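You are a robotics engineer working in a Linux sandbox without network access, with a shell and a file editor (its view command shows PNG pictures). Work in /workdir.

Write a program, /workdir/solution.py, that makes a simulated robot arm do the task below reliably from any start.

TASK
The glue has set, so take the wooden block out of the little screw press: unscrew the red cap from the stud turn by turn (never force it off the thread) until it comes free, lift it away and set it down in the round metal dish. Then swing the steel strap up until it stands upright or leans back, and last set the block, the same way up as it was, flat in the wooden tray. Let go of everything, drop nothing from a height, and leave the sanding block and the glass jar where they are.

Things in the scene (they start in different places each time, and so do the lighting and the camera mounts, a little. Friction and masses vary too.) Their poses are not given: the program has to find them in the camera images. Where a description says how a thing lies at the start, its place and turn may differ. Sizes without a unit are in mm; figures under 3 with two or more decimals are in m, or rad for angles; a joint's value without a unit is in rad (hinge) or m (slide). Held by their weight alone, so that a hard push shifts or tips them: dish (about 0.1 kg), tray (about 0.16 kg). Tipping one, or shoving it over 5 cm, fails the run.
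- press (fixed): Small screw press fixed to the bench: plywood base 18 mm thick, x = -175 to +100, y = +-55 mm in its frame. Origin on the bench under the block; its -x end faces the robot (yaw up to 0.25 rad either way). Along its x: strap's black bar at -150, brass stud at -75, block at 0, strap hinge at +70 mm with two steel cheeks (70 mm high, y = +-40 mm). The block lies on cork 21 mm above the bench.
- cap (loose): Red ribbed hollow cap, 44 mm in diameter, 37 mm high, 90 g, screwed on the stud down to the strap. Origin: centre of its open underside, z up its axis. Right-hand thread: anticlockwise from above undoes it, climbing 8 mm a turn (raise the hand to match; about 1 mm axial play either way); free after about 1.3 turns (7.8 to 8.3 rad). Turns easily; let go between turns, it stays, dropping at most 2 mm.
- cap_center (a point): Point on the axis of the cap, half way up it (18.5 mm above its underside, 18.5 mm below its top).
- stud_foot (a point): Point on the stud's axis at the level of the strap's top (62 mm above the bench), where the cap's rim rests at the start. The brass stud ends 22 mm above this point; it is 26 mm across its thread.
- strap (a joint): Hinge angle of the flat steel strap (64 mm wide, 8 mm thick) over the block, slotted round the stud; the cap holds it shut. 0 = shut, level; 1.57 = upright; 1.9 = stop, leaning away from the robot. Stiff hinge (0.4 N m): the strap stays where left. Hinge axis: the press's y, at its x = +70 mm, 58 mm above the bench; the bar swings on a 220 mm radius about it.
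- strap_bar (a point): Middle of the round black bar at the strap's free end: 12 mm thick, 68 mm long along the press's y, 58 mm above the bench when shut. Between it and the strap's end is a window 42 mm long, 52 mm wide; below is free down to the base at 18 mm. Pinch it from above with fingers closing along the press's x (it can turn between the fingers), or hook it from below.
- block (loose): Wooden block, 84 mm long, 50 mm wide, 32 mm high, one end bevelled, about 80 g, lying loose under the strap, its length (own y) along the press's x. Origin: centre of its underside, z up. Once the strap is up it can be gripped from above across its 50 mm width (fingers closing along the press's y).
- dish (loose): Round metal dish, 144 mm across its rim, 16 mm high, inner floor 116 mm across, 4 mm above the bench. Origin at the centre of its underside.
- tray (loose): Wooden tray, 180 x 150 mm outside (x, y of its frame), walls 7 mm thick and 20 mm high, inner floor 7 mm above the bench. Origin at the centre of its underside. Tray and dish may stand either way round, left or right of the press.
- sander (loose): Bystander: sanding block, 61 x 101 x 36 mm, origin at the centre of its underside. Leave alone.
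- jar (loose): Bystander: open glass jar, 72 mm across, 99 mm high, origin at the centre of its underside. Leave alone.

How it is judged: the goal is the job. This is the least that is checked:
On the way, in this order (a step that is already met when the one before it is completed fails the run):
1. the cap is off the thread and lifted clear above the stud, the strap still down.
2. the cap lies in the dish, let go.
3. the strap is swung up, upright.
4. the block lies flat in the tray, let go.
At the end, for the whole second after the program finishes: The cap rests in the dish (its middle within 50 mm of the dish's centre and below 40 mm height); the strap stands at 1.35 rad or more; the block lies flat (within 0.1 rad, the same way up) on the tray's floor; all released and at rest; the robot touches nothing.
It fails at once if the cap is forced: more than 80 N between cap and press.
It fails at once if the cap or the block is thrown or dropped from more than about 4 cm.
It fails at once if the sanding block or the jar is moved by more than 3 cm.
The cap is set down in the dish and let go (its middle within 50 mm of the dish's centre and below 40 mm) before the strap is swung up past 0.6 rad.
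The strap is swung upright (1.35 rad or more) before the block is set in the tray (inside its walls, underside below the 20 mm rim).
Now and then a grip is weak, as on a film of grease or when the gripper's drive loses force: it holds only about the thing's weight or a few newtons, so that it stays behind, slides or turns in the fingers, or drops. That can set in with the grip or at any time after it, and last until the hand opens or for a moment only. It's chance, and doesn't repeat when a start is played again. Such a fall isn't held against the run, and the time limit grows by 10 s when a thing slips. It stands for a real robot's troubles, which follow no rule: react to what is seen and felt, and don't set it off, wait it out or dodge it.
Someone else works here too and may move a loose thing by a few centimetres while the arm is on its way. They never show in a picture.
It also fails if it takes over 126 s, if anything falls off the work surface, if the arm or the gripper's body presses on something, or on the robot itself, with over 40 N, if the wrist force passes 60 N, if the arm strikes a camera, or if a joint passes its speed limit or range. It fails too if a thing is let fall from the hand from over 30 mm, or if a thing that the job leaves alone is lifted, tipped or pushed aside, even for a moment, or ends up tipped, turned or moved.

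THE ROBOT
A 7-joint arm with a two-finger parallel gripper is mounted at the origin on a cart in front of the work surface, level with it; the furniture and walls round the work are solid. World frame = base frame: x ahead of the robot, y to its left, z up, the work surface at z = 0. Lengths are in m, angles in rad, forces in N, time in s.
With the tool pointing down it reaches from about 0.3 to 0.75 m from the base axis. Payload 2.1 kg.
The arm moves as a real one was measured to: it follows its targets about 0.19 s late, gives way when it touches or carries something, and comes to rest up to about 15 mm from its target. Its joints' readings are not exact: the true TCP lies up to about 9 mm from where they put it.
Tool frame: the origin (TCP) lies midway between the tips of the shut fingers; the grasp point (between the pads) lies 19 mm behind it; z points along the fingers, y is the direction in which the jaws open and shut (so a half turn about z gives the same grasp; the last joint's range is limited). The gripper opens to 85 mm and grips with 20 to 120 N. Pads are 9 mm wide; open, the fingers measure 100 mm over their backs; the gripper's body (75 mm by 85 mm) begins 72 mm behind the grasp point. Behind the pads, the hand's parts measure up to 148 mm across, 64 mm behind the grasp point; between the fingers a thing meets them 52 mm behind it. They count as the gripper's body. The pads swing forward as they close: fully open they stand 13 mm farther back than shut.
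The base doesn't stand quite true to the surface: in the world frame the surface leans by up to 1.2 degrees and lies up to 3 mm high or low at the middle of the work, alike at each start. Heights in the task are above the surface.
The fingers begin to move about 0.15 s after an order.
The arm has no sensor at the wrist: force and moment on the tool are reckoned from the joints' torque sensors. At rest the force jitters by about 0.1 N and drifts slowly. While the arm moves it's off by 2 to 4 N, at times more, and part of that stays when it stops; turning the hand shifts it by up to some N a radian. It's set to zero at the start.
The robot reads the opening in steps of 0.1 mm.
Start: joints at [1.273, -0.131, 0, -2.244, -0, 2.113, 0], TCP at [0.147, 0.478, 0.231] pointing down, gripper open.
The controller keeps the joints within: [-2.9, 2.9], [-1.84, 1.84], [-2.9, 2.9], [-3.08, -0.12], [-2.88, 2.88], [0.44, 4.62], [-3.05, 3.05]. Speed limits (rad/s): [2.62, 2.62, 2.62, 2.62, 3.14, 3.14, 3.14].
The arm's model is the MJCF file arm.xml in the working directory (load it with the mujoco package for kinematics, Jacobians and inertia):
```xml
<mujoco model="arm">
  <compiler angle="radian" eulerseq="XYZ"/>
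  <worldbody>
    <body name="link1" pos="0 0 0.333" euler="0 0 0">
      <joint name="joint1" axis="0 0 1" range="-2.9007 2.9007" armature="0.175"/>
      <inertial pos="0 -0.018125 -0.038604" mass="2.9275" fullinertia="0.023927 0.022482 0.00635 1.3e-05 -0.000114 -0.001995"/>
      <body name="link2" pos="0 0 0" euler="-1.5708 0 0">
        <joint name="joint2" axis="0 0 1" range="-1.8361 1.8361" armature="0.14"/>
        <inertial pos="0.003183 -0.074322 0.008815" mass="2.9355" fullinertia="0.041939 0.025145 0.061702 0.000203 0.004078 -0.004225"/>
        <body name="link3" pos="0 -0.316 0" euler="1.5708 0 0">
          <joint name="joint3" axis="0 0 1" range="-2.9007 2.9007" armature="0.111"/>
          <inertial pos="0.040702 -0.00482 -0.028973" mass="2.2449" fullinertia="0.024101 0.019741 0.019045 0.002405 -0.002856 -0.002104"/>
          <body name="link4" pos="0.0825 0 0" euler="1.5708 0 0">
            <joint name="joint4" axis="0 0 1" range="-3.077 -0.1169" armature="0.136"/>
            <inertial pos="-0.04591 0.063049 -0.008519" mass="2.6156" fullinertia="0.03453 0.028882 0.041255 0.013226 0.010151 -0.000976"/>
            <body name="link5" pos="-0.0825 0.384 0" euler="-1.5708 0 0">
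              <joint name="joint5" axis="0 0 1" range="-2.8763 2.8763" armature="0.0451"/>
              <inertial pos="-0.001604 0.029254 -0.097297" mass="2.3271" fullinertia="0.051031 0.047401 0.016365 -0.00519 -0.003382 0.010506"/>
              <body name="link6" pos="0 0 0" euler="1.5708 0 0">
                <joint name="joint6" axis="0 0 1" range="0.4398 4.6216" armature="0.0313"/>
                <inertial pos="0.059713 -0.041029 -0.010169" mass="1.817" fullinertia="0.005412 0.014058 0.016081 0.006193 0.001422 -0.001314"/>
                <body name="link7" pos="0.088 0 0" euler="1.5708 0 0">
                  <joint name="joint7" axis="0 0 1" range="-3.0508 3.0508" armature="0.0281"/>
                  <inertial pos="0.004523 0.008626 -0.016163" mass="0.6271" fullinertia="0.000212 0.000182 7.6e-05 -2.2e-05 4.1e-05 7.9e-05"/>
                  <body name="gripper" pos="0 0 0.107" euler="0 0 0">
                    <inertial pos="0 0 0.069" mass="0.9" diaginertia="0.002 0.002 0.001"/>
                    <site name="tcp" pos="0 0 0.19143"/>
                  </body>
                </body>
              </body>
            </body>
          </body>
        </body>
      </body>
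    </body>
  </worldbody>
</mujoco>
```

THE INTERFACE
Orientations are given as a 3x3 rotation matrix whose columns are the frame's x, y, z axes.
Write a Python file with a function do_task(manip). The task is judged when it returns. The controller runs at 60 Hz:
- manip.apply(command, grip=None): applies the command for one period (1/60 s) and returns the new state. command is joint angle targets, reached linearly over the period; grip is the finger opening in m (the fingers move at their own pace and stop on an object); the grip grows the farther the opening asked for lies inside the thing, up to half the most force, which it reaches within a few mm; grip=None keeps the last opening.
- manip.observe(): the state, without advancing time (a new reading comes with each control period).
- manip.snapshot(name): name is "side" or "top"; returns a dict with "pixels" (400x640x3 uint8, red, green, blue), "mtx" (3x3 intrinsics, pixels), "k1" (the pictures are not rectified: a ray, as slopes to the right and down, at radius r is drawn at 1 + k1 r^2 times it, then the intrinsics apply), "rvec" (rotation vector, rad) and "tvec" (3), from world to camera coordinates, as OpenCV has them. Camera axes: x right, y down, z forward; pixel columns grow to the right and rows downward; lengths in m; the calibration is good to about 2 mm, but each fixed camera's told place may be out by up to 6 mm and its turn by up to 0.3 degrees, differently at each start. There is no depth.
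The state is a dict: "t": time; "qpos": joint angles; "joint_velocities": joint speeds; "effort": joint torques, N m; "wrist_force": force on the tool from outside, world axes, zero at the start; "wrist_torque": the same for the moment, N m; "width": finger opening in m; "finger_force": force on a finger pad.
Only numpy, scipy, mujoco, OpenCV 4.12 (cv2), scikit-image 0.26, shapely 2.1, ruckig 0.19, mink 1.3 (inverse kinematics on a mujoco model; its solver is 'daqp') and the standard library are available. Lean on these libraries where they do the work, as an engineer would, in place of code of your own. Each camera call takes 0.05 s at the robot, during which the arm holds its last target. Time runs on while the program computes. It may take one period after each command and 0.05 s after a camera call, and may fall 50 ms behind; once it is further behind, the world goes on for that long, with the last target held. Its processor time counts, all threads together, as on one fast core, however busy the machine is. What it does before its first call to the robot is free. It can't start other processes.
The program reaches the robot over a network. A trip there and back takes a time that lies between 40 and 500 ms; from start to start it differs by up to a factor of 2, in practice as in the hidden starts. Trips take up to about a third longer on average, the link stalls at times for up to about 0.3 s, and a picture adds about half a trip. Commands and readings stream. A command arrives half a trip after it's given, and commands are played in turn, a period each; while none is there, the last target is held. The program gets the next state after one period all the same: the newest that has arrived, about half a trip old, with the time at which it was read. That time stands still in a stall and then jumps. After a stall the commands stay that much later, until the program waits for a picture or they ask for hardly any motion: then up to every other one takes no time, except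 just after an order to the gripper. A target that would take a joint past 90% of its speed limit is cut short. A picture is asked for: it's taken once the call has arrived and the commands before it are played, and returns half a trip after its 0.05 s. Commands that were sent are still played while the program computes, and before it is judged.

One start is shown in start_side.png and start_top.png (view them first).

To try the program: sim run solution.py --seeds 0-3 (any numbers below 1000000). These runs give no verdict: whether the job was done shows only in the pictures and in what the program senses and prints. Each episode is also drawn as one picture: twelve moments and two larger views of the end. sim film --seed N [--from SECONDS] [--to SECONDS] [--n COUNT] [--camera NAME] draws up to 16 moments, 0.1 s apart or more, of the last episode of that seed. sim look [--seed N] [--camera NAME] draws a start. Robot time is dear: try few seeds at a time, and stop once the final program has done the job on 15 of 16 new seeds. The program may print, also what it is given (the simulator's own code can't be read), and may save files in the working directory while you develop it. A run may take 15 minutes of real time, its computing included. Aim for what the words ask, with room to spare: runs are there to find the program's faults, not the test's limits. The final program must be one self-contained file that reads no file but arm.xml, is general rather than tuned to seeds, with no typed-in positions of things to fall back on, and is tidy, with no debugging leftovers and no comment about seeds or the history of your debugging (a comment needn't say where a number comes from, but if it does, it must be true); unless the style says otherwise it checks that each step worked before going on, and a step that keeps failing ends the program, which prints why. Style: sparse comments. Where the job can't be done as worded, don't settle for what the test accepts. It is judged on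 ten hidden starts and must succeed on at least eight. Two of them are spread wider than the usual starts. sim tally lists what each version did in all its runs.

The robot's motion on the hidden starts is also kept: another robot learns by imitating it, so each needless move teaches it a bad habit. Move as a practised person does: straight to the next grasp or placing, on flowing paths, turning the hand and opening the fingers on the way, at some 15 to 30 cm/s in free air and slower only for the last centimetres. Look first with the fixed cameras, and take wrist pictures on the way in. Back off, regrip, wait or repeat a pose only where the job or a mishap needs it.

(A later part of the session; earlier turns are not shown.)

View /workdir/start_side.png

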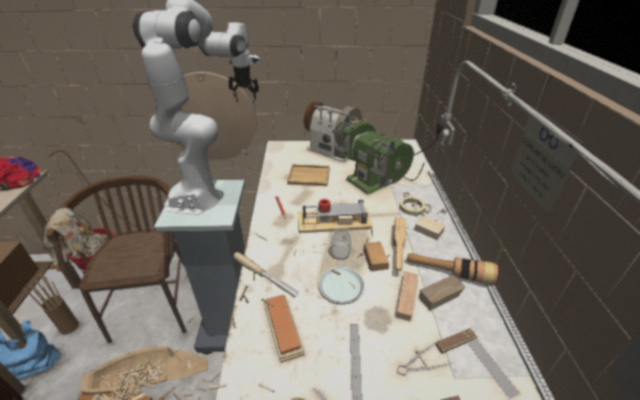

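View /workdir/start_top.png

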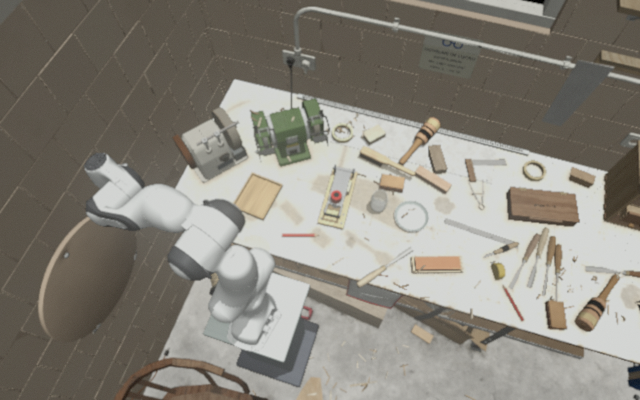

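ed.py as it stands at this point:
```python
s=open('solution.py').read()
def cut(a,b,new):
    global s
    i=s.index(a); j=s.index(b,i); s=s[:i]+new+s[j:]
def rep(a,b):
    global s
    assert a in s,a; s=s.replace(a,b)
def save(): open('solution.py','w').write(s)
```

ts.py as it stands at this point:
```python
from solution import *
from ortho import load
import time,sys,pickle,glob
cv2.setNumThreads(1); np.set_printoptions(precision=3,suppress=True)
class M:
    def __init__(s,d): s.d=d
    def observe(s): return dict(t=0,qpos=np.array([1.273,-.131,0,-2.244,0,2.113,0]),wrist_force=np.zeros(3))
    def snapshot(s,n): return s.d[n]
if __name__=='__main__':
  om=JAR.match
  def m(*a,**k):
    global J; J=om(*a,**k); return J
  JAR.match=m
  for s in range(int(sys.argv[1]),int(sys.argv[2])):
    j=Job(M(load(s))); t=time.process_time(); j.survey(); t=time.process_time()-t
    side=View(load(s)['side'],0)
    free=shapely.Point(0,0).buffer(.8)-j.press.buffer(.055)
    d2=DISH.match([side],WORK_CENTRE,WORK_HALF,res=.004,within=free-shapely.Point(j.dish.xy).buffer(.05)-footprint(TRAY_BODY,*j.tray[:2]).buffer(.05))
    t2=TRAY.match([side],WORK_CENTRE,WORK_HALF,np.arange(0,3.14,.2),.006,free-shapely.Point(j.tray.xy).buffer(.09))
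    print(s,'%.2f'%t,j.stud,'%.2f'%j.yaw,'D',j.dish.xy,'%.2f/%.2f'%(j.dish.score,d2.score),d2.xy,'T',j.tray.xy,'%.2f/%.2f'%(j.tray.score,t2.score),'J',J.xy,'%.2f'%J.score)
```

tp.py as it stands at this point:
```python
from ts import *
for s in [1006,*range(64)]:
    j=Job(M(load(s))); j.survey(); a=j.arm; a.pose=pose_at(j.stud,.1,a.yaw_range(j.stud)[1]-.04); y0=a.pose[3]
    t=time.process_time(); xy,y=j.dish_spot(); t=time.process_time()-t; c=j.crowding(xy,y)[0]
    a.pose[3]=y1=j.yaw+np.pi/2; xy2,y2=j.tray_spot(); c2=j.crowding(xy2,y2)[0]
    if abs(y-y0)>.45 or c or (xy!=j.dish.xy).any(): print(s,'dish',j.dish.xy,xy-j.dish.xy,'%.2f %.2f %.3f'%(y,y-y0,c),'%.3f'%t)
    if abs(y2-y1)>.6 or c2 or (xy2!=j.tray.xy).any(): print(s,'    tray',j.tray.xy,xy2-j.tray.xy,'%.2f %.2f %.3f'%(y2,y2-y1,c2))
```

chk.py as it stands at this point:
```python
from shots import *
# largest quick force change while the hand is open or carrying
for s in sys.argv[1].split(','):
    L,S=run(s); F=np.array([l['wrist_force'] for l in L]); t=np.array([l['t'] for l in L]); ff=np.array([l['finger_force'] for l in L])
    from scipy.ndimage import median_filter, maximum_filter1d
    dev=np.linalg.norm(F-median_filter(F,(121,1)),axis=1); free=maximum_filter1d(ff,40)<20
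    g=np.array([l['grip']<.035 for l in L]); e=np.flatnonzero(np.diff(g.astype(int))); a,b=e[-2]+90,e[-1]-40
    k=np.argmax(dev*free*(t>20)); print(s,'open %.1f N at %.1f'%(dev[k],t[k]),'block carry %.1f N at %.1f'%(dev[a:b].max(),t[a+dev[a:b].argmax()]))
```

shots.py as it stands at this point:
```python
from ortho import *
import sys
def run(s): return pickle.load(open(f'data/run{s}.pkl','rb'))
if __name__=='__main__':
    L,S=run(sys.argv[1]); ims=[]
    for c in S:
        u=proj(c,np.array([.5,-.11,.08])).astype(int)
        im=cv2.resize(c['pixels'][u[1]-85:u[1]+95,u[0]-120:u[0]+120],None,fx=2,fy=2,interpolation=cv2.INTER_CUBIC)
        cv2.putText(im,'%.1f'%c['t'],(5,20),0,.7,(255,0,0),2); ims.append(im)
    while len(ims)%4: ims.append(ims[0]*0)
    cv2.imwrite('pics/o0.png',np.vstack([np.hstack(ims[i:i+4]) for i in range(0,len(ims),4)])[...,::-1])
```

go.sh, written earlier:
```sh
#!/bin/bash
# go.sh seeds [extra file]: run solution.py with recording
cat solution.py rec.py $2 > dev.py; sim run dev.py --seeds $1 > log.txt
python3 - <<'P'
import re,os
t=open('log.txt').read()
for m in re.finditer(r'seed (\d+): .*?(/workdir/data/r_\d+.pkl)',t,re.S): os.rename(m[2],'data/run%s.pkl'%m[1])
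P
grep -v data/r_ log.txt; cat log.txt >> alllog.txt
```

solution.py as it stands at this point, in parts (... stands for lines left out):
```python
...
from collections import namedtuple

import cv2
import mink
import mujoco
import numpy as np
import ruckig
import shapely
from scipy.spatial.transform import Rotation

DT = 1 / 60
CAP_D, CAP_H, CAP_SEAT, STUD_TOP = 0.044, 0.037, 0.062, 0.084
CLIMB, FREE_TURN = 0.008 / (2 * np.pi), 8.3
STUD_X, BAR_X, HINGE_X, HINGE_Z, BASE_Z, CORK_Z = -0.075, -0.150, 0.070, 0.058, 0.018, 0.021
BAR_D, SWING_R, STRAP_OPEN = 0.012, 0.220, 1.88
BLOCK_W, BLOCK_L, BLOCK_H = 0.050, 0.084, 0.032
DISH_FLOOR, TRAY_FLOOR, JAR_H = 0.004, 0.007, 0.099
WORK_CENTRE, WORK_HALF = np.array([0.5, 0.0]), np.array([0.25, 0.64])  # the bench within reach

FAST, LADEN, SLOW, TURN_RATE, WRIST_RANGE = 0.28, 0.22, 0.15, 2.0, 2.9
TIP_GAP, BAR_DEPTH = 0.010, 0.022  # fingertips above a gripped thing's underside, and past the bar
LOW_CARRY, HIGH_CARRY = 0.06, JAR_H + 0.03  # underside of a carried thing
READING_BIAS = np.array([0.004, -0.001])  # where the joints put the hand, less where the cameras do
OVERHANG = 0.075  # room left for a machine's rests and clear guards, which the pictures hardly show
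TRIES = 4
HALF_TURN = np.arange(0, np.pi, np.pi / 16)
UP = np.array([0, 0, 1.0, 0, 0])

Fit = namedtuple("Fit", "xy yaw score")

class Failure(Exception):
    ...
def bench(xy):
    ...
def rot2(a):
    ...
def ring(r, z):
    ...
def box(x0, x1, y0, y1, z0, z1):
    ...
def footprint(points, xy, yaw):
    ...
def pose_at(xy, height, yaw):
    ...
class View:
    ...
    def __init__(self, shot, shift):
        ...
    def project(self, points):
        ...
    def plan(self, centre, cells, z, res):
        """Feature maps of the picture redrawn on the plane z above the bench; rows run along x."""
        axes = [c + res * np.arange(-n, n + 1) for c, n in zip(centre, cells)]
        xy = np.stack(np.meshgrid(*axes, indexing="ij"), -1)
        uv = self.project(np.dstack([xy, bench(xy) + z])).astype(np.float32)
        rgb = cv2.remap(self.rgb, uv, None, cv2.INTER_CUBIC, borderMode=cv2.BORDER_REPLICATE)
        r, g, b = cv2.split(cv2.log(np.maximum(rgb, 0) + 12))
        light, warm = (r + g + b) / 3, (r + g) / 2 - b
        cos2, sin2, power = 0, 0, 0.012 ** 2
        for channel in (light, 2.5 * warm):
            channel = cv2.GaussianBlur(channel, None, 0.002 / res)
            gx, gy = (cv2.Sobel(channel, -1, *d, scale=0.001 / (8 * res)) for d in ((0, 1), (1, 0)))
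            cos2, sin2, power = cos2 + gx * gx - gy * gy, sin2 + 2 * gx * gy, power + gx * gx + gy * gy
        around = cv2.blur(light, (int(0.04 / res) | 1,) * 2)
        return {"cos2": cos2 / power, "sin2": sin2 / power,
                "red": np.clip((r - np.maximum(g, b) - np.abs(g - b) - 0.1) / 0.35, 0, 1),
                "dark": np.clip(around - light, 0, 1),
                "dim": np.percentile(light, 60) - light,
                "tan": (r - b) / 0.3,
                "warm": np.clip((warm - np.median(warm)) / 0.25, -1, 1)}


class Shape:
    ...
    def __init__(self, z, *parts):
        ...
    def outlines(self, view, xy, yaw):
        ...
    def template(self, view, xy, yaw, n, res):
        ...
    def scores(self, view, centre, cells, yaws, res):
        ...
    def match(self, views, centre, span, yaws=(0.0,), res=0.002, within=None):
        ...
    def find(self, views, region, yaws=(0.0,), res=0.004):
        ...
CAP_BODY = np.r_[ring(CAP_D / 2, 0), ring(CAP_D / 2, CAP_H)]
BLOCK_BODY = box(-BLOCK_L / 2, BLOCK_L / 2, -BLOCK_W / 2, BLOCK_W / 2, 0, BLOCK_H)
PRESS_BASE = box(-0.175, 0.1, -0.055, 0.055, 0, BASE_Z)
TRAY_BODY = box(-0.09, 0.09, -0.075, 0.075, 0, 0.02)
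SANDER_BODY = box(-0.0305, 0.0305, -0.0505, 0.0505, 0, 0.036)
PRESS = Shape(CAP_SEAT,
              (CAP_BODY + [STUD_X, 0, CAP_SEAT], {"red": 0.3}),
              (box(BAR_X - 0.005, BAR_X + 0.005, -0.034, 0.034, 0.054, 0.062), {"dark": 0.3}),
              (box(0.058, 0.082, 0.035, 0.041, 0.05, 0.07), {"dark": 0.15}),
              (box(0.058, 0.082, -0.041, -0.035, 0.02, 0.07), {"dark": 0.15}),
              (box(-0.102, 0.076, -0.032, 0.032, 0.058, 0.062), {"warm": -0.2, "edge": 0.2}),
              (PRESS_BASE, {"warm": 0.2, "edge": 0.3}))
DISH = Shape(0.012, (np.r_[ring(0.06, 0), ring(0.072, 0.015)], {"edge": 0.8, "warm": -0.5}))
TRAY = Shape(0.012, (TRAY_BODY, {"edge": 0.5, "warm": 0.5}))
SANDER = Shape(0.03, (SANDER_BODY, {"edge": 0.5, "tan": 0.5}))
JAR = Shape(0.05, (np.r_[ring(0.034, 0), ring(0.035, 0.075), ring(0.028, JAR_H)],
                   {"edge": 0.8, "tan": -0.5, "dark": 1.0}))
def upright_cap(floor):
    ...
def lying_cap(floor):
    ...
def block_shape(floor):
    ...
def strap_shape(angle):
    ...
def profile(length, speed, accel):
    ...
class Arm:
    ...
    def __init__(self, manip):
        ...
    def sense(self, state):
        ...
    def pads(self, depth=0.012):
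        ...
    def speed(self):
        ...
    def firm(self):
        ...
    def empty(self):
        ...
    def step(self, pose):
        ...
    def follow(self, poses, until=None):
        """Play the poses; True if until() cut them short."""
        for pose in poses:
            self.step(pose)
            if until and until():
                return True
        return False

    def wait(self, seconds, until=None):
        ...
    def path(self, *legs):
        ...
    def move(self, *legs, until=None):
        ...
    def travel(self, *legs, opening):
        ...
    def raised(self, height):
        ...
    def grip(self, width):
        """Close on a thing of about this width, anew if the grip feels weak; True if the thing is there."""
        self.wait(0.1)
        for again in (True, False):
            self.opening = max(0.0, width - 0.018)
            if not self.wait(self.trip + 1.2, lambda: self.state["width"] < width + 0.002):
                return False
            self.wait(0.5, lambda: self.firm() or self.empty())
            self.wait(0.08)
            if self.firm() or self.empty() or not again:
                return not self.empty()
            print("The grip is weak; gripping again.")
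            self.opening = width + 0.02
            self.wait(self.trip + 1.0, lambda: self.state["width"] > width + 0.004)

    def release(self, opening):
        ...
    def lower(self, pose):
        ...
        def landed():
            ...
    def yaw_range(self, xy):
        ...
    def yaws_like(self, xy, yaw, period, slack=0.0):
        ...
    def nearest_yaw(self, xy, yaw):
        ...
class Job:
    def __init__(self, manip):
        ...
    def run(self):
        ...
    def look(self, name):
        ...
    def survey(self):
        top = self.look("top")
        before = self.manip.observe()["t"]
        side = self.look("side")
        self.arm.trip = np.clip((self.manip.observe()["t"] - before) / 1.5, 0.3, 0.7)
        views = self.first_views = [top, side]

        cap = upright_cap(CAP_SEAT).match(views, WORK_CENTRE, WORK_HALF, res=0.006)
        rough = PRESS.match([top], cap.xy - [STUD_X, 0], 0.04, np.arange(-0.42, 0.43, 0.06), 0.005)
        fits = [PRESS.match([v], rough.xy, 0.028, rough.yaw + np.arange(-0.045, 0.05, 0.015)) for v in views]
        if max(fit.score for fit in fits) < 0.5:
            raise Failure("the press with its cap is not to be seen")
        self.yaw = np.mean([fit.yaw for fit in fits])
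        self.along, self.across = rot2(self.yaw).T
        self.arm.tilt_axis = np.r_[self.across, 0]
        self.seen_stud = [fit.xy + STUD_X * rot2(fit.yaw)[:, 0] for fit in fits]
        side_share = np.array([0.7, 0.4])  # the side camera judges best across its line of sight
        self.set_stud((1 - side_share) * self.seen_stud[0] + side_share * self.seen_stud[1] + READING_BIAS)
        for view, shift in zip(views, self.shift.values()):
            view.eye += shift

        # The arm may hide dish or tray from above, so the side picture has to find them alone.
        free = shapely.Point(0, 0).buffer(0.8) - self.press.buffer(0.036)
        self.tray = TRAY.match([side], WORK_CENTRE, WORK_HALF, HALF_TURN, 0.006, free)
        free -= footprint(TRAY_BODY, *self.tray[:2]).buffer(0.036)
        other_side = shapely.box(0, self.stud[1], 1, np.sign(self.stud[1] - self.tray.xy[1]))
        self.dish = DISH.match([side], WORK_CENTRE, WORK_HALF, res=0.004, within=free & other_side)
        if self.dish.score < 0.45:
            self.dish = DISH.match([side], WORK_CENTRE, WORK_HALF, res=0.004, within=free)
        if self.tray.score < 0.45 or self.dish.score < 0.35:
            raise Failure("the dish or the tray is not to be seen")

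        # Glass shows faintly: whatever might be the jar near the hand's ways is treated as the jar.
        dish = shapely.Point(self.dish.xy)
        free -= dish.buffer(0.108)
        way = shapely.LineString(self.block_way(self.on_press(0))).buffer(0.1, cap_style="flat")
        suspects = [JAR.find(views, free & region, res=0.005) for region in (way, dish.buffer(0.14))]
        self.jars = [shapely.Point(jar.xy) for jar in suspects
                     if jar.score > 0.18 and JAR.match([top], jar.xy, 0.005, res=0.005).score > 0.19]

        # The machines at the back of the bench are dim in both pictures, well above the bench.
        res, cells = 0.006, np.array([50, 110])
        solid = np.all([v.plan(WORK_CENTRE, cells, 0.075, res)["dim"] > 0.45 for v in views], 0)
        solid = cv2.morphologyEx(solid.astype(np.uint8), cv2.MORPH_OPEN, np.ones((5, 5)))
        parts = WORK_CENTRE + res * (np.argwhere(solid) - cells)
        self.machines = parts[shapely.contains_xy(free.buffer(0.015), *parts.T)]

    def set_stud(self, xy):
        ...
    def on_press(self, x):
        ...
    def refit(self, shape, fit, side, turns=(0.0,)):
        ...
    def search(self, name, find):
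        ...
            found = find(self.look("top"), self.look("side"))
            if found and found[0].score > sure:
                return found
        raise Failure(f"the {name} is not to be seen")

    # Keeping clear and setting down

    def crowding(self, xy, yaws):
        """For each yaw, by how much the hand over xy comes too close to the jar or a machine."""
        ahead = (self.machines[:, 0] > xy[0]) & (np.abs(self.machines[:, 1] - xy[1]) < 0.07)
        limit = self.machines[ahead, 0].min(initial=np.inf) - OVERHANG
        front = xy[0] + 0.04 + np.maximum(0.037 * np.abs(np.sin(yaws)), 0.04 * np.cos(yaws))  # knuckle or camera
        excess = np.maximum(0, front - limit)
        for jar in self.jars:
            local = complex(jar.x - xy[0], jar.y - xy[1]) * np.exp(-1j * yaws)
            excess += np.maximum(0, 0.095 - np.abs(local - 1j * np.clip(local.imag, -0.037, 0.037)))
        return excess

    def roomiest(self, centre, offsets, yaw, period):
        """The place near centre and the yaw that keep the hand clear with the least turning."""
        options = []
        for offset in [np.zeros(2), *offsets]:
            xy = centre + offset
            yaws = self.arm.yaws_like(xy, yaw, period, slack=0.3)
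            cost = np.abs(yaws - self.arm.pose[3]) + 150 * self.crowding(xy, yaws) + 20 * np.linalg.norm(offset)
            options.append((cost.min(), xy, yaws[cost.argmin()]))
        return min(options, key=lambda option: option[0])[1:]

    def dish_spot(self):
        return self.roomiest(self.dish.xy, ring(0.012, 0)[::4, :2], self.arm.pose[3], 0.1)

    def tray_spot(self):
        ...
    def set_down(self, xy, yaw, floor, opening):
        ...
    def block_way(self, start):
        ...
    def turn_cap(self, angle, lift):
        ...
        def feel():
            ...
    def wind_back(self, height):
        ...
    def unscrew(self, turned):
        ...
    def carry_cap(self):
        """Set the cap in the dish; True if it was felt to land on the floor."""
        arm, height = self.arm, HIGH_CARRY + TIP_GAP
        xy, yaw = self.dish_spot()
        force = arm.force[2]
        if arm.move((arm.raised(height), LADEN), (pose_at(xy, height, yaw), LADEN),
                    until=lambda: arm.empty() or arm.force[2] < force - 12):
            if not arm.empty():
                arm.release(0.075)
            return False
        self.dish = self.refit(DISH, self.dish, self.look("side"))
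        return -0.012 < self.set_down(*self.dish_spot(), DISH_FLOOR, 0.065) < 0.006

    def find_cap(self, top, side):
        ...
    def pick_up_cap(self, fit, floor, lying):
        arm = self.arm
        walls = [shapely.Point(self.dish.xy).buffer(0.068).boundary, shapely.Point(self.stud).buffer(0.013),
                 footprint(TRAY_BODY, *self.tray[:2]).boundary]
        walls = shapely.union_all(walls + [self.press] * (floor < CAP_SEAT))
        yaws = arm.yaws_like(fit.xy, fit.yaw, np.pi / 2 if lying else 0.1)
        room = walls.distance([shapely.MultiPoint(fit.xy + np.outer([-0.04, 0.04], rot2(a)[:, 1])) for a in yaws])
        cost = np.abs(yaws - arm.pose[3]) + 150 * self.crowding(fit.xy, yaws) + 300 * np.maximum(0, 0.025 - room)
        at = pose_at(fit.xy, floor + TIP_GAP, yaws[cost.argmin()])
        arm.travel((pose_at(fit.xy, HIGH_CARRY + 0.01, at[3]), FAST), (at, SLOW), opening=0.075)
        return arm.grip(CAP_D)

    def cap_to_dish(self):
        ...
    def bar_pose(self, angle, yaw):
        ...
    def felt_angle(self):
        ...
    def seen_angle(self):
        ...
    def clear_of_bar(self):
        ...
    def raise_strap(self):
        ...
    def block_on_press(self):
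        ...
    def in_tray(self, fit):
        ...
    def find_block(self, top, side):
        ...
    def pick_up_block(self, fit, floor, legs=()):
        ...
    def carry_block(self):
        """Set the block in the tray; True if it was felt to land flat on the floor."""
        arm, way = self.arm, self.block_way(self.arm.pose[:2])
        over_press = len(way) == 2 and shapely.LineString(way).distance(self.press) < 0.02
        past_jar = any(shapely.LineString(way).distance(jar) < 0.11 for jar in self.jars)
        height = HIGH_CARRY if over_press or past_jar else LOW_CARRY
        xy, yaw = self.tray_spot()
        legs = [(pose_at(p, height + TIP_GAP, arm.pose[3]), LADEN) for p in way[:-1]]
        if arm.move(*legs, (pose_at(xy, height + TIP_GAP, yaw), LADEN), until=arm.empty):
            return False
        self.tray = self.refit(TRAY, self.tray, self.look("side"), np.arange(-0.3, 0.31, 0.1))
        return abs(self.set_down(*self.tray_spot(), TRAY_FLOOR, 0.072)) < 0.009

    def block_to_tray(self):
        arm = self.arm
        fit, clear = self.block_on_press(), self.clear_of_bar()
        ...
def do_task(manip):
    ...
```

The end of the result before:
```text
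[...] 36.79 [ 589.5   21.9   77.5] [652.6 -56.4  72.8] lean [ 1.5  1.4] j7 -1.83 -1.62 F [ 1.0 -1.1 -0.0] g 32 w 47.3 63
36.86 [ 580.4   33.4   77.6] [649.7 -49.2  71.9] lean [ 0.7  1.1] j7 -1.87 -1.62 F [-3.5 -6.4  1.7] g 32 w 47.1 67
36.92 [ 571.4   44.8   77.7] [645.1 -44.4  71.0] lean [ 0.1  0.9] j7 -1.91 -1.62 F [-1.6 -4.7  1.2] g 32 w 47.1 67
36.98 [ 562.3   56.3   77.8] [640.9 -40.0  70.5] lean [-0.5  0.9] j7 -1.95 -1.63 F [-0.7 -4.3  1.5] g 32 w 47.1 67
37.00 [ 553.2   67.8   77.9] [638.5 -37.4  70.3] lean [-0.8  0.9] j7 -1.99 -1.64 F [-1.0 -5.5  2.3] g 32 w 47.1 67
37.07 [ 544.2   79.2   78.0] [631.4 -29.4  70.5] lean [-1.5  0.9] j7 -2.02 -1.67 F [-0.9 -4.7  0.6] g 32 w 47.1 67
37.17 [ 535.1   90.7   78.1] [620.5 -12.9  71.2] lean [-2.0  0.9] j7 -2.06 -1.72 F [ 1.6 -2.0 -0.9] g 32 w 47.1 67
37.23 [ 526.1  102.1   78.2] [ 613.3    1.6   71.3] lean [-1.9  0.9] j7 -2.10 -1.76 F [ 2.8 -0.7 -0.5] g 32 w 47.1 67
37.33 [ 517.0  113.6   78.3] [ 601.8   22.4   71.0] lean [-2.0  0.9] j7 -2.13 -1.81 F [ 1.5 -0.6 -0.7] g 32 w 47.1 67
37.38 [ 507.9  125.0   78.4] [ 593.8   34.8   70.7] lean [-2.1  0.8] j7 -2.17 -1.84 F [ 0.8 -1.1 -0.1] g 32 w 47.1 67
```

```bash
cd /workdir; python3 - <<'E'
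from ed import *
rep('''        self.machines = parts[shapely.contains_xy(free.buffer(0.015), *parts.T)]
''','''        parts = parts[shapely.contains_xy(free.buffer(0.015), *parts.T) & (parts[:, 0] > WORK_CENTRE[0])]
        self.machine_fronts = parts[np.unique(parts[:, 1], return_index=True)[1]]
''')
cut("    def crowding","    def roomiest",'''    def crowding(self, xy, yaws):
        """The cost of the hand coming close to a machine or the jar, for each place and yaw."""
        x, y = np.broadcast_to(xy, (len(yaws), 2)).T
        beside = np.maximum(0, np.abs(self.machine_fronts[:, 1] - y[:, None]) - 0.075)
        limit = np.min(self.machine_fronts[:, 0] + 2 * beside, axis=1, initial=np.inf) - OVERHANG
        front = x + 0.04 + np.maximum(0.037 * np.abs(np.sin(yaws)), 0.04 * np.cos(yaws))  # knuckle or camera
        excess = np.maximum(0, front - limit)
        for jar in self.jars:
            local = (jar.x - x + 1j * (jar.y - y)) * np.exp(-1j * yaws)
            excess += np.maximum(0, 0.1 - np.abs(local - 1j * np.clip(local.imag, -0.037, 0.037))) * (np.ndim(xy) == 1)
        return 6000 * excess ** 2

''')
cut("    def crowding","    def roomiest",'''    def overreach(self, xy, yaws):
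        """By how much the hand comes too close to a machine, for each place and yaw."""
        x, y = np.broadcast_to(xy, (len(yaws), 2)).T
        beside = np.maximum(0, np.abs(self.machine_fronts[:, 1] - y[:, None]) - 0.075)
        limit = np.min(self.machine_fronts[:, 0] + 2 * beside, axis=1, initial=np.inf) - OVERHANG
        front = x + 0.04 + np.maximum(0.037 * np.abs(np.sin(yaws)), 0.04 * np.cos(yaws))  # knuckle or camera
        return np.maximum(0, front - limit)

    def crowding(self, xy, yaws):
        """The cost, in radians of turning, of lowering the hand close to a machine or the jar."""
        excess = self.overreach(xy, yaws)
        for jar in self.jars:
            local = complex(jar.x - xy[0], jar.y - xy[1]) * np.exp(-1j * yaws)
            excess += np.maximum(0, 0.1 - np.abs(local - 1j * np.clip(local.imag, -0.037, 0.037)))
        return 6000 * excess ** 2

    def skirt(self, start, end):
        """The poses from start to end, with a bend towards the robot if a machine stands by the way."""
        def cost(via):
            poses = np.r_[np.linspace(start, via, 12), np.linspace(via, end, 12)]
            steps = np.linalg.norm(np.diff(poses[:, :2], axis=0), axis=1)
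            return steps @ (1 + 3000 * self.overreach(poses[1:, :2], poses[1:, 3]) ** 2)

        via = min((start + share * (end - start) - [back, 0, 0, 0, 0]
                   for share in (0.2, 0.35, 0.5, 0.7) for back in np.arange(0.02, 0.15, 0.02)), key=cost)
        if cost(via) > cost((start + end) / 2) - 0.02:
            return [start, end]
        return [start, np.r_[via[:2], start[2], via[3:]], end]

''')
rep("150 * self.crowding(xy, yaws) + 20 * np.linalg.norm(offset)","self.crowding(xy, yaws) + 1500 * offset @ offset")
rep("150 * self.crowding(fit.xy","self.crowding(fit.xy")
rep("        return self.roomiest(self.dish.xy, ring(0.012, 0)[::4, :2], self.arm.pose[3], 0.1)","        offsets = np.r_[ring(0.012, 0)[::4, :2], [[-0.024, 0]]]\n        return self.roomiest(self.dish.xy, offsets, self.arm.pose[3], 0.1)")
rep('''        force = arm.force[2]
        if arm.move((arm.raised(height), LADEN), (pose_at(xy, height, yaw), LADEN),
                    until=''','''        poses, force = self.skirt(arm.raised(height), pose_at(xy, height, yaw)), arm.force[2]
        if arm.move(*((pose, LADEN) for pose in poses), until=''')
cut("        over_press = len(way)","            return False\n        self.tray = self.refit",'''        xy, yaw = self.tray_spot()
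        low, high = LOW_CARRY + TIP_GAP, HIGH_CARRY + TIP_GAP
        poses = [pose_at(place, low, arm.pose[3]) for place in way[:-1]]
        poses[-1:] = self.skirt(poses[-1], pose_at(xy, low, yaw))
        over_press = len(way) == 2 and shapely.LineString(way).distance(self.press) < 0.02
        past_jar = any(shapely.LineString(way).distance(jar) < 0.11 for jar in self.jars)
        if over_press or past_jar or len(poses) > len(way):  # the low way is not free
            poses = self.skirt(arm.raised(high), pose_at(xy, high if over_press or past_jar else low, yaw))
        if arm.move(*((pose, LADEN) for pose in poses), until=arm.empty):
''')
save()
E
cat > tp.py <<'E'
from ts import *
# clearance of planned carries from the triangulated / touched grinder points
G=np.array([[.549,.172,.222],[.558,.18,.22],[.59,.145,.145],[.57,.17,.14],[.715,-.045,.14],[.58,.125,.22],[.675,-.01,.22],[.70,-.05,.22]])
def clr(P):
    best=1
    for p in P[::3]:
        l=(G[:,:2]-p[:2])@rot2(p[3]); h=G[:,2]-p[2]
        kn=np.hypot(np.maximum(abs(l[:,0])-.02,0),np.maximum(abs(l[:,1])-.074,0)); body=np.hypot(*l.T)-.046
        best=min(best,np.where((h>.03)&(h<.125),np.minimum(kn,body),np.where(h>-.01,body,1)).min())
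    return best
class Stop(Exception): pass
out=[]
for s in [1006,*range(64)]:
    j=Job(M(load(s))); j.survey(); a=j.arm; r=[]
    if s in(1006,20): j.dish=j.dish._replace(xy=j.dish.xy+[.03,0])
    def mv(*legs,until=None):
        P=a.path(*legs); e=P[-1]; r.append((clr(np.r_[P,np.linspace(e,np.r_[e[:2],.024,e[3:]],20)]),len(legs),legs[0][0][2]>.11,e)); raise Stop
    a.move=mv
    for f,p in ((j.carry_cap,pose_at(j.stud,.1,a.yaw_range(j.stud)[1]-.04)),(j.carry_cap,pose_at(j.stud,.1,1.5)),(j.carry_block,pose_at(j.on_press(0),.03,j.yaw+np.pi/2))):
        a.pose=p
        try: f()
        except Stop: pass
    out.append([x[:3] for x in r])
    if min(x[0] for x in r)<.035: print(s,[(round(x[0]*1e3),x[1],int(x[2])) for x in r],j.dish.xy,r[0][3][[0,1,3]],j.tray.xy,r[2][3][[0,1,3]])
out=np.array(out,float); print((out[:,0,1]>2).mean(),out[:,2,2].mean())
E
OMP_NUM_THREADS=1 python3 tp.py; ./go.sh 1006,37,57,61 | grep -v -e set_stud -e drawn -e 'grip True' -e block_on; python3 chk.py 1006,37,57,61
```

```text
1006 [(-3, 3, 1), (-3, 3, 1), (69, 3, 0)] [0.53  0.172] [0.506 0.172 3.133] [ 0.542 -0.444] [ 0.542 -0.444  1.571]
0 [(9, 2, 1), (18, 2, 1), (111, 3, 0)] [0.5   0.104] [0.5   0.104 2.638] [ 0.542 -0.444] [ 0.542 -0.444  1.571]
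1 [(176, 2, 1), (189, 2, 1), (35, 3, 1)] [ 0.548 -0.392] [ 0.548 -0.392  2.279] [0.446 0.144] [0.446 0.144 1.374]
7 [(140, 2, 1), (144, 2, 1), (31, 3, 1)] [ 0.512 -0.456] [ 0.512 -0.456  2.172] [0.464 0.198] [0.464 0.198 3.142]
10 [(114, 2, 1), (117, 2, 1), (26, 2, 1)] [ 0.448 -0.304] [ 0.448 -0.304  2.304] [0.38  0.288] [0.38  0.288 1.374]
15 [(126, 2, 1), (105, 2, 1), (33, 3, 1)] [ 0.392 -0.352] [ 0.392 -0.352  2.168] [0.476 0.144] [0.464 0.144 1.571]
20 [(-35, 2, 1), (-32, 2, 1), (78, 3, 0)] [0.546 0.188] [0.538 0.18  2.587] [ 0.47  -0.372] [ 0.47  -0.372  1.571]
22 [(181, 2, 1), (195, 2, 1), (34, 3, 1)] [ 0.48  -0.412] [ 0.48  -0.412  2.191] [0.434 0.192] [0.434 0.192 1.571]
23 [(177, 2, 1), (187, 2, 1), (33, 3, 1)] [ 0.52  -0.392] [ 0.52  -0.392  2.254] [0.482 0.12 ] [0.482 0.12  1.571]
28 [(85, 2, 1), (87, 2, 1), (29, 3, 1)] [ 0.376 -0.312] [ 0.376 -0.312  2.207] [0.476 0.12 ] [0.476 0.12  1.571]
29 [(92, 2, 1), (95, 2, 1), (29, 3, 1)] [ 0.476 -0.416] [ 0.476 -0.416  2.182] [0.44  0.204] [0.44  0.204 1.374]
30 [(24, 2, 1), (18, 3, 1), (70, 3, 0)] [0.448 0.228] [0.448 0.228 2.63 ] [ 0.476 -0.312] [ 0.476 -0.312  1.571]
32 [(34, 2, 1), (27, 2, 1), (152, 2, 1)] [0.444 0.168] [0.444 0.168 2.472] [ 0.47  -0.396] [ 0.458 -0.394  1.374]
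34 [(30, 2, 1), (30, 3, 1), (97, 3, 0)] [0.48  0.244] [0.456 0.244 3.156] [ 0.518 -0.33 ] [ 0.518 -0.33   1.571]
37 [(83, 2, 1), (84, 2, 1), (8, 3, 1)] [ 0.548 -0.456] [ 0.548 -0.456  2.206] [0.5   0.156] [0.488 0.158 1.374]
40 [(135, 2, 1), (146, 2, 1), (25, 3, 1)] [ 0.532 -0.388] [ 0.532 -0.388  2.27 ] [0.482 0.168] [0.47  0.166 1.767]
43 [(130, 2, 1), (141, 2, 1), (29, 3, 1)] [ 0.468 -0.336] [ 0.468 -0.336  2.277] [0.446 0.204] [0.434 0.204 1.571]
44 [(204, 2, 1), (222, 2, 1), (26, 3, 1)] [ 0.532 -0.436] [ 0.532 -0.436  2.213] [0.44  0.186] [0.44  0.186 1.571]
45 [(111, 2, 1), (122, 2, 1), (8, 3, 1)] [ 0.52  -0.468] [ 0.528 -0.46   2.184] [0.476 0.186] [0.464 0.186 1.571]
54 [(1, 2, 1), (0, 2, 1), (147, 3, 0)] [0.488 0.184] [0.488 0.172 2.476] [ 0.524 -0.39 ] [ 0.524 -0.39   1.374]
55 [(14, 2, 1), (33, 3, 1), (59, 2, 1)] [0.488 0.236] [0.48  0.228 3.163] [ 0.53  -0.468] [ 0.53  -0.468  1.767]
57 [(66, 2, 1), (67, 2, 1), (28, 3, 1)] [ 0.52  -0.504] [ 0.528 -0.496  2.147] [0.398 0.264] [0.398 0.264 3.142]
59 [(18, 3, 1), (9, 3, 1), (62, 2, 1)] [0.472 0.148] [0.472 0.148 2.634] [ 0.44  -0.342] [ 0.428 -0.342  1.571]
61 [(237, 2, 1), (244, 2, 1), (19, 3, 0)] [ 0.532 -0.392] [ 0.532 -0.392  2.265] [0.494 0.186] [0.482 0.188 2.945]
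63 [(128, 2, 1), (131, 2, 1), (23, 3, 1)] [ 0.512 -0.4  ] [ 0.512 -0.4    2.237] [0.476 0.144] [0.476 0.144 1.767]
0.03076923076923077 0.6615384615384615
seed 1006: ran (40.19 s, 0.29 s of it while the program computed)
  peaks (forces smoothed over 0.04 s; joint_speed as a share of its limit): {'wrist_N': 8.49, 'joint_speed': 0.64}; upsets: ['dish was moved 27 mm at 3.4 s']
  printed:
    0.0 survey  dish [0.5   0.172] tray [ 0.542 -0.444] jars 0
    18.2 refit Fit(xy=([0.533, 0.166]), yaw=(0.0), score=0.6410236954689026) 
    20.5 lower True h 0.0134 off [-0.0043 -0.0009  0.0108]
    28.1 raise_strap  1.81
    34.8 refit Fit(xy=([ 0.548, -0.45 ]), yaw=(5.551115123125783e-17), score=0.7724793553352356) 
    36.7 lower True h 0.0194 off [-0.0051  0.0086  0.0149]
seed 37: ran (43.03 s, 0.55 s of it while the program computed)
  peaks (forces smoothed over 0.04 s; joint_speed as a share of its limit): {'wrist_N': 14.47, 'joint_speed': 0.64}
  printed:
    0.0 survey  dish [ 0.548 -0.456] tray [0.5   0.156] jars 0
    The grip on the cap gave way; gripping again.
    19.7 refit Fit(xy=([ 0.551, -0.456]), yaw=(0.0), score=0.7668086290359497) 
    21.9 lower True h 0.0137 off [-0.0048  0.0028  0.0107]
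    29.6 raise_strap  1.81
    36.7 refit Fit(xy=([0.5  , 0.153]), yaw=(2.945243112740431), score=0.6984992623329163) 
    38.2 lower True h 0.0296 off [-0.0012 -0.0003  0.018 ]
    The block is not where it should be; looking for it.
    39.7 refit Fit(xy=([0.5  , 0.153]), yaw=(2.945243112740431), score=0.7197154760360718) 
    39.7 find_block (Fit(xy=([0.494, 0.15 ]), yaw=(1.3744467859455345), score=0.6183040142059326), 0.007) 
seed 57: ran (42.6 s, 0.37 s of it while the program computed)
  peaks (forces smoothed over 0.04 s; joint_speed as a share of its limit): {'wrist_N': 9.85, 'joint_speed': 0.64}
  printed:
    0.0 survey  dish [ 0.52  -0.504] tray [0.398 0.264] jars 1
    18.6 refit Fit(xy=([ 0.52 , -0.501]), yaw=(0.0), score=0.7587379217147827) 
    21.0 lower True h 0.0136 off [-0.0048  0.0029  0.0138]
    28.9 raise_strap  1.81
    36.8 refit Fit(xy=([0.398, 0.261]), yaw=(5.551115123125783e-17), score=0.684333324432373) 
    38.8 lower True h 0.0192 off [-0.0044 -0.0002  0.015 ]
seed 61: ran (39.54 s, 0.32 s of it while the program computed)
  peaks (forces smoothed over 0.04 s; joint_speed as a share of its limit): {'wrist_N': 9.75, 'joint_speed': 0.64}; upsets: ['dish was moved 24 mm at 4.7 s']
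  printed:
    0.0 survey  dish [ 0.532 -0.392] tray [0.494 0.186] jars 1
    17.6 refit Fit(xy=([ 0.532, -0.365]), yaw=(0.0), score=0.849307656288147) 
    20.2 lower True h 0.0128 off [-0.0038  0.0036  0.0116]
    27.3 raise_strap  1.80
    34.2 refit Fit(xy=([0.497, 0.186]), yaw=(2.945243112740431), score=0.6814921498298645) 
    36.0 lower True h 0.0189 off [-0.0073 -0.      0.0128]
4 run
1006 open 3.3 N at 29.4 block carry 2.2 N at 33.5
37 open 2.8 N at 23.2 block carry 2.6 N at 35.0
57 open 5.2 N at 30.4 block carry 2.2 N at 34.7
61 open 2.8 N at 21.4 block carry 2.0 N at 33.4
```

```bash
cd /workdir; python3 - <<'E'
from ed import *
rep('"dim": np.percentile(light, 60) - light,','"drab": np.percentile(light, 60) - light + 2 * np.maximum(0, g - r - np.median(g - r)),')
cut("        # The machines at the back","        self.machine_fronts",'''        # The machines at the back of the bench are big, and dark or green in both pictures.
        res, cells = 0.006, np.array([50, 110])
        solid = np.all([v.plan(WORK_CENTRE, cells, 0.075, res)["drab"] > 0.42 for v in views], 0)
        solid = ndimage.binary_opening(solid, np.ones((3, 3)))
        blobs = ndimage.label(ndimage.binary_dilation(solid, iterations=2))[0]
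        parts = WORK_CENTRE + res * (np.argwhere(solid & (np.bincount(blobs.ravel())[blobs] > 350)) - cells)
        parts = parts[~shapely.contains_xy(self.press.buffer(0.02), *parts.T) & (parts[:, 0] > WORK_CENTRE[0])]
''')
rep("from scipy.spatial","from scipy import ndimage\nfrom scipy.spatial")
save()
E
export OMP_NUM_THREADS=1; python3 - <<'E'
from ts import *
np.set_printoptions(linewidth=200)
ys=np.array([-.45,-.35,-.25,-.15,-.1,-.05,0,.05,.1,.15,.2,.25,.3]); R=[]
for s in range(64):
    j=Job(M(load(s))); j.survey(); R.append(.84-j.overreach(np.c_[ys*0+.8,ys],ys*0+np.pi))
print(ys); print(np.percentile(R,[0,10,50,90,100],axis=0))
E
python3 tp.py
```

```text
[-0.45 -0.35 -0.25 -0.15 -0.1  -0.05  0.    0.05  0.1   0.15  0.2   0.25  0.3 ]
[[0.84  0.84  0.84  0.707 0.607 0.555 0.545 0.545 0.545 0.527 0.481 0.431 0.431]
 [0.84  0.84  0.84  0.719 0.619 0.564 0.545 0.545 0.545 0.533 0.487 0.431 0.431]
 [0.84  0.84  0.84  0.725 0.625 0.569 0.551 0.551 0.551 0.533 0.499 0.431 0.431]
 [0.84  0.84  0.84  0.737 0.637 0.575 0.557 0.557 0.557 0.539 0.505 0.431 0.431]
 [0.84  0.84  0.84  0.749 0.649 0.579 0.557 0.557 0.557 0.545 0.533 0.533 0.563]]
1006 [(-3, 3, 1), (-3, 3, 1), (69, 3, 0)] [0.53  0.172] [0.506 0.172 3.133] [ 0.542 -0.444] [ 0.542 -0.444  1.571]
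0 [(8, 2, 1), (29, 3, 1), (111, 3, 0)] [0.5   0.104] [0.5   0.104 2.738] [ 0.542 -0.444] [ 0.542 -0.444  1.571]
1 [(176, 2, 1), (189, 2, 1), (35, 3, 1)] [ 0.548 -0.392] [ 0.548 -0.392  2.279] [0.446 0.144] [0.446 0.144 1.374]
15 [(126, 2, 1), (105, 2, 1), (33, 3, 1)] [ 0.392 -0.352] [ 0.392 -0.352  2.168] [0.476 0.144] [0.464 0.144 1.571]
20 [(-15, 3, 1), (-15, 3, 1), (78, 3, 0)] [0.546 0.188] [0.522 0.188 3.187] [ 0.47  -0.372] [ 0.47  -0.372  1.571]
22 [(181, 2, 1), (195, 2, 1), (34, 3, 1)] [ 0.48  -0.412] [ 0.48  -0.412  2.191] [0.434 0.192] [0.434 0.192 1.571]
28 [(85, 2, 1), (87, 2, 1), (34, 3, 1)] [ 0.376 -0.312] [ 0.376 -0.312  2.207] [0.476 0.12 ] [0.464 0.12  1.571]
29 [(92, 2, 1), (95, 2, 1), (35, 3, 1)] [ 0.476 -0.416] [ 0.476 -0.416  2.182] [0.44  0.204] [0.428 0.206 1.374]
32 [(34, 2, 1), (27, 2, 1), (152, 2, 1)] [0.444 0.168] [0.444 0.168 2.472] [ 0.47  -0.396] [ 0.458 -0.394  1.374]
37 [(83, 2, 1), (84, 2, 1), (16, 3, 1)] [ 0.548 -0.456] [ 0.548 -0.456  2.206] [0.5   0.156] [0.488 0.158 2.945]
40 [(135, 2, 1), (146, 2, 1), (25, 3, 1)] [ 0.532 -0.388] [ 0.532 -0.388  2.27 ] [0.482 0.168] [0.47  0.166 1.767]
43 [(130, 2, 1), (141, 2, 1), (29, 3, 1)] [ 0.468 -0.336] [ 0.468 -0.336  2.277] [0.446 0.204] [0.434 0.204 1.571]
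44 [(204, 2, 1), (222, 2, 1), (30, 3, 1)] [ 0.532 -0.436] [ 0.532 -0.436  2.213] [0.44  0.186] [0.44  0.186 1.571]
45 [(111, 2, 1), (122, 2, 1), (27, 3, 1)] [ 0.52  -0.468] [ 0.528 -0.46   2.184] [0.476 0.186] [0.476 0.186 3.142]
54 [(13, 2, 1), (7, 2, 1), (147, 3, 0)] [0.488 0.184] [0.48  0.176 2.676] [ 0.524 -0.39 ] [ 0.524 -0.39   1.374]
57 [(66, 2, 1), (67, 2, 1), (28, 3, 1)] [ 0.52  -0.504] [ 0.528 -0.496  2.147] [0.398 0.264] [0.386 0.264 3.142]
59 [(21, 3, 1), (17, 3, 1), (62, 2, 1)] [0.472 0.148] [0.472 0.148 2.634] [ 0.44  -0.342] [ 0.428 -0.342  1.571]
61 [(237, 2, 1), (244, 2, 1), (22, 3, 1)] [ 0.532 -0.392] [ 0.532 -0.392  2.265] [0.494 0.186] [0.482 0.188 2.945]
0.09230769230769231 0.7230769230769231
```

```bash
cd /workdir; python3 - <<'E'
from ed import *
rep("OVERHANG = 0.075","OVERHANG = 0.085")
rep('''        poses = [pose_at(place, low, arm.pose[3]) for place in way[:-1]]
        poses[-1:] = self.skirt(poses[-1], pose_at(xy, low, yaw))
''','''        poses = [pose_at(place, low, arm.pose[3]) for place in way[:-1]] + [pose_at(xy, low, yaw)]
        line = np.linspace(*poses[-2:], 20)
        past_machine = self.overreach(line[:, :2], line[:, 3]).max() > 0.025
''')
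rep("len(poses) > len(way):","past_machine:")
save()
E
export OMP_NUM_THREADS=1; python3 tp.py; ./go.sh 20,37,54,45 | grep -v -e set_stud -e drawn -e 'grip True' -e block_on; python3 chk.py 20,37,54,45; python3 - <<'E'
from shots import *
for s in (20,37,54,45):
    L,S=run(s); F=np.array([l['wrist_force'] for l in L]); t=np.array([l['t'] for l in L]); d=np.linalg.norm(F[3:]-F[:-3],axis=1); print(s,sorted(set(np.round(t[3:][d>6]*2)/2).__iter__().__class__ and set((np.round(t[3:][d>6]*2)/2).tolist())))
E
```

```text
1006 [(-3, 3, 1), (-3, 3, 1), (69, 3, 0)] [0.53  0.172] [0.506 0.172 3.133] [ 0.542 -0.444] [ 0.542 -0.444  1.571]
0 [(16, 2, 1), (15, 3, 1), (111, 3, 0)] [0.5   0.104] [0.488 0.104 2.738] [ 0.542 -0.444] [ 0.542 -0.444  1.571]
1 [(176, 2, 1), (189, 2, 1), (35, 3, 1)] [ 0.548 -0.392] [ 0.548 -0.392  2.279] [0.446 0.144] [0.446 0.144 1.374]
15 [(126, 2, 1), (105, 2, 1), (33, 3, 1)] [ 0.392 -0.352] [ 0.392 -0.352  2.168] [0.476 0.144] [0.464 0.144 1.571]
20 [(-15, 3, 1), (-15, 3, 1), (78, 3, 0)] [0.546 0.188] [0.522 0.188 3.187] [ 0.47  -0.372] [ 0.47  -0.372  1.571]
28 [(85, 2, 1), (87, 2, 1), (34, 3, 1)] [ 0.376 -0.312] [ 0.376 -0.312  2.207] [0.476 0.12 ] [0.464 0.12  1.571]
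32 [(34, 2, 1), (29, 3, 1), (152, 2, 1)] [0.444 0.168] [0.444 0.168 2.472] [ 0.47  -0.396] [ 0.458 -0.394  1.374]
37 [(83, 2, 1), (84, 2, 1), (16, 3, 1)] [ 0.548 -0.456] [ 0.548 -0.456  2.206] [0.5   0.156] [0.488 0.158 2.945]
40 [(135, 2, 1), (146, 2, 1), (21, 3, 1)] [ 0.532 -0.388] [ 0.532 -0.388  2.27 ] [0.482 0.168] [0.482 0.168 3.235]
44 [(204, 2, 1), (222, 2, 1), (33, 3, 1)] [ 0.532 -0.436] [ 0.532 -0.436  2.213] [0.44  0.186] [0.44  0.186 1.571]
45 [(111, 2, 1), (122, 2, 1), (27, 3, 1)] [ 0.52  -0.468] [ 0.528 -0.46   2.184] [0.476 0.186] [0.476 0.186 3.142]
54 [(23, 2, 1), (24, 3, 1), (147, 3, 0)] [0.488 0.184] [0.48  0.176 2.976] [ 0.524 -0.39 ] [ 0.524 -0.39   1.374]
57 [(66, 2, 1), (67, 2, 1), (28, 3, 1)] [ 0.52  -0.504] [ 0.528 -0.496  2.147] [0.398 0.264] [0.386 0.264 3.142]
59 [(21, 3, 1), (17, 3, 1), (62, 2, 1)] [0.472 0.148] [0.472 0.148 2.634] [ 0.44  -0.342] [ 0.428 -0.342  1.571]
61 [(237, 2, 1), (244, 2, 1), (23, 3, 1)] [ 0.532 -0.392] [ 0.532 -0.392  2.265] [0.494 0.186] [0.482 0.188 2.945]
0.16923076923076924 0.7384615384615385
seed 20: ran (40.98 s, 0.31 s of it while the program computed)
  peaks (forces smoothed over 0.04 s; joint_speed as a share of its limit): {'wrist_N': 9.76, 'joint_speed': 0.64}; upsets: ['dish was moved 26 mm at 3.0 s']
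  printed:
    0.0 survey  dish [0.516 0.188] tray [ 0.47  -0.372] jars 1
    18.5 refit Fit(xy=([0.501, 0.206]), yaw=(0.0), score=0.5394298434257507) 
    20.9 lower True h 0.0127 off [-0.0035 -0.003   0.012 ]
    28.7 raise_strap  1.81
    35.3 refit Fit(xy=([ 0.476, -0.366]), yaw=(-0.09999999999999998), score=0.6960924863815308) 
    37.4 lower True h 0.0191 off [-0.0026  0.0031  0.0127]
seed 37: ran (40.18 s, 0.37 s of it while the program computed)
  peaks (forces smoothed over 0.04 s; joint_speed as a share of its limit): {'wrist_N': 8.06, 'joint_speed': 0.64}
  printed:
    0.0 survey  dish [ 0.548 -0.456] tray [0.5   0.156] jars 0
    17.8 refit Fit(xy=([ 0.551, -0.453]), yaw=(0.0), score=0.7672764658927917) 
    20.2 lower True h 0.0132 off [-0.0045  0.0023  0.0144]
    27.8 raise_strap  1.81
    35.0 refit Fit(xy=([0.5  , 0.153]), yaw=(2.945243112740431), score=0.6680397987365723) 
    36.7 lower True h 0.0194 off [-0.0038  0.0003  0.0115]
seed 54: ran (42.13 s, 0.42 s of it while the program computed)
  peaks (forces smoothed over 0.04 s; joint_speed as a share of its limit): {'wrist_N': 8.66, 'joint_speed': 0.64}; upsets: ['dish was moved 30 mm at 18.5 s']
  printed:
    0.0 survey  dish [0.488 0.184] tray [ 0.524 -0.39 ] jars 0
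    18.8 refit Fit(xy=([0.473, 0.163]), yaw=(0.0), score=0.7169030904769897) 
    21.4 lower True h 0.0125 off [-0.0045 -0.0007  0.015 ]
    29.3 raise_strap  1.81
    36.2 refit Fit(xy=([ 0.527, -0.387]), yaw=(3.045243112740431), score=0.7478353977203369) 
    38.3 lower True h 0.0193 off [-0.0059  0.0069  0.0171]
seed 45: ran (42.3 s, 0.33 s of it while the program computed)
  peaks (forces smoothed over 0.04 s; joint_speed as a share of its limit): {'wrist_N': 8.68, 'joint_speed': 0.64}
  printed:
    0.0 survey  dish [ 0.52  -0.468] tray [0.476 0.186] jars 2
    18.3 refit Fit(xy=([ 0.526, -0.471]), yaw=(0.0), score=0.7548168897628784) 
    21.0 lower True h 0.0136 off [-0.0031  0.005   0.0139]
    28.6 raise_strap  1.81
    36.1 refit Fit(xy=([0.482, 0.189]), yaw=(0.10000000000000003), score=0.7993619441986084) 
    38.6 lower True h 0.0193 off [-0.0025 -0.0015  0.0155]
4 run
20 open 2.7 N at 31.5 block carry 2.1 N at 34.8
37 open 2.6 N at 21.9 block carry 2.0 N at 33.4
54 open 2.9 N at 23.0 block carry 2.2 N at 35.5
45 open 3.1 N at 22.8 block carry 2.6 N at 35.4
20 [5.5, 11.5, 25.0, 33.0, 37.5]
37 [5.5, 11.0, 24.5, 32.0, 36.5, 37.0]
54 [6.0, 11.5, 21.5, 22.0, 25.5, 38.5, 39.0]
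45 [6.0, 9.0, 11.5, 25.0, 29.0, 33.0, 39.0]
```

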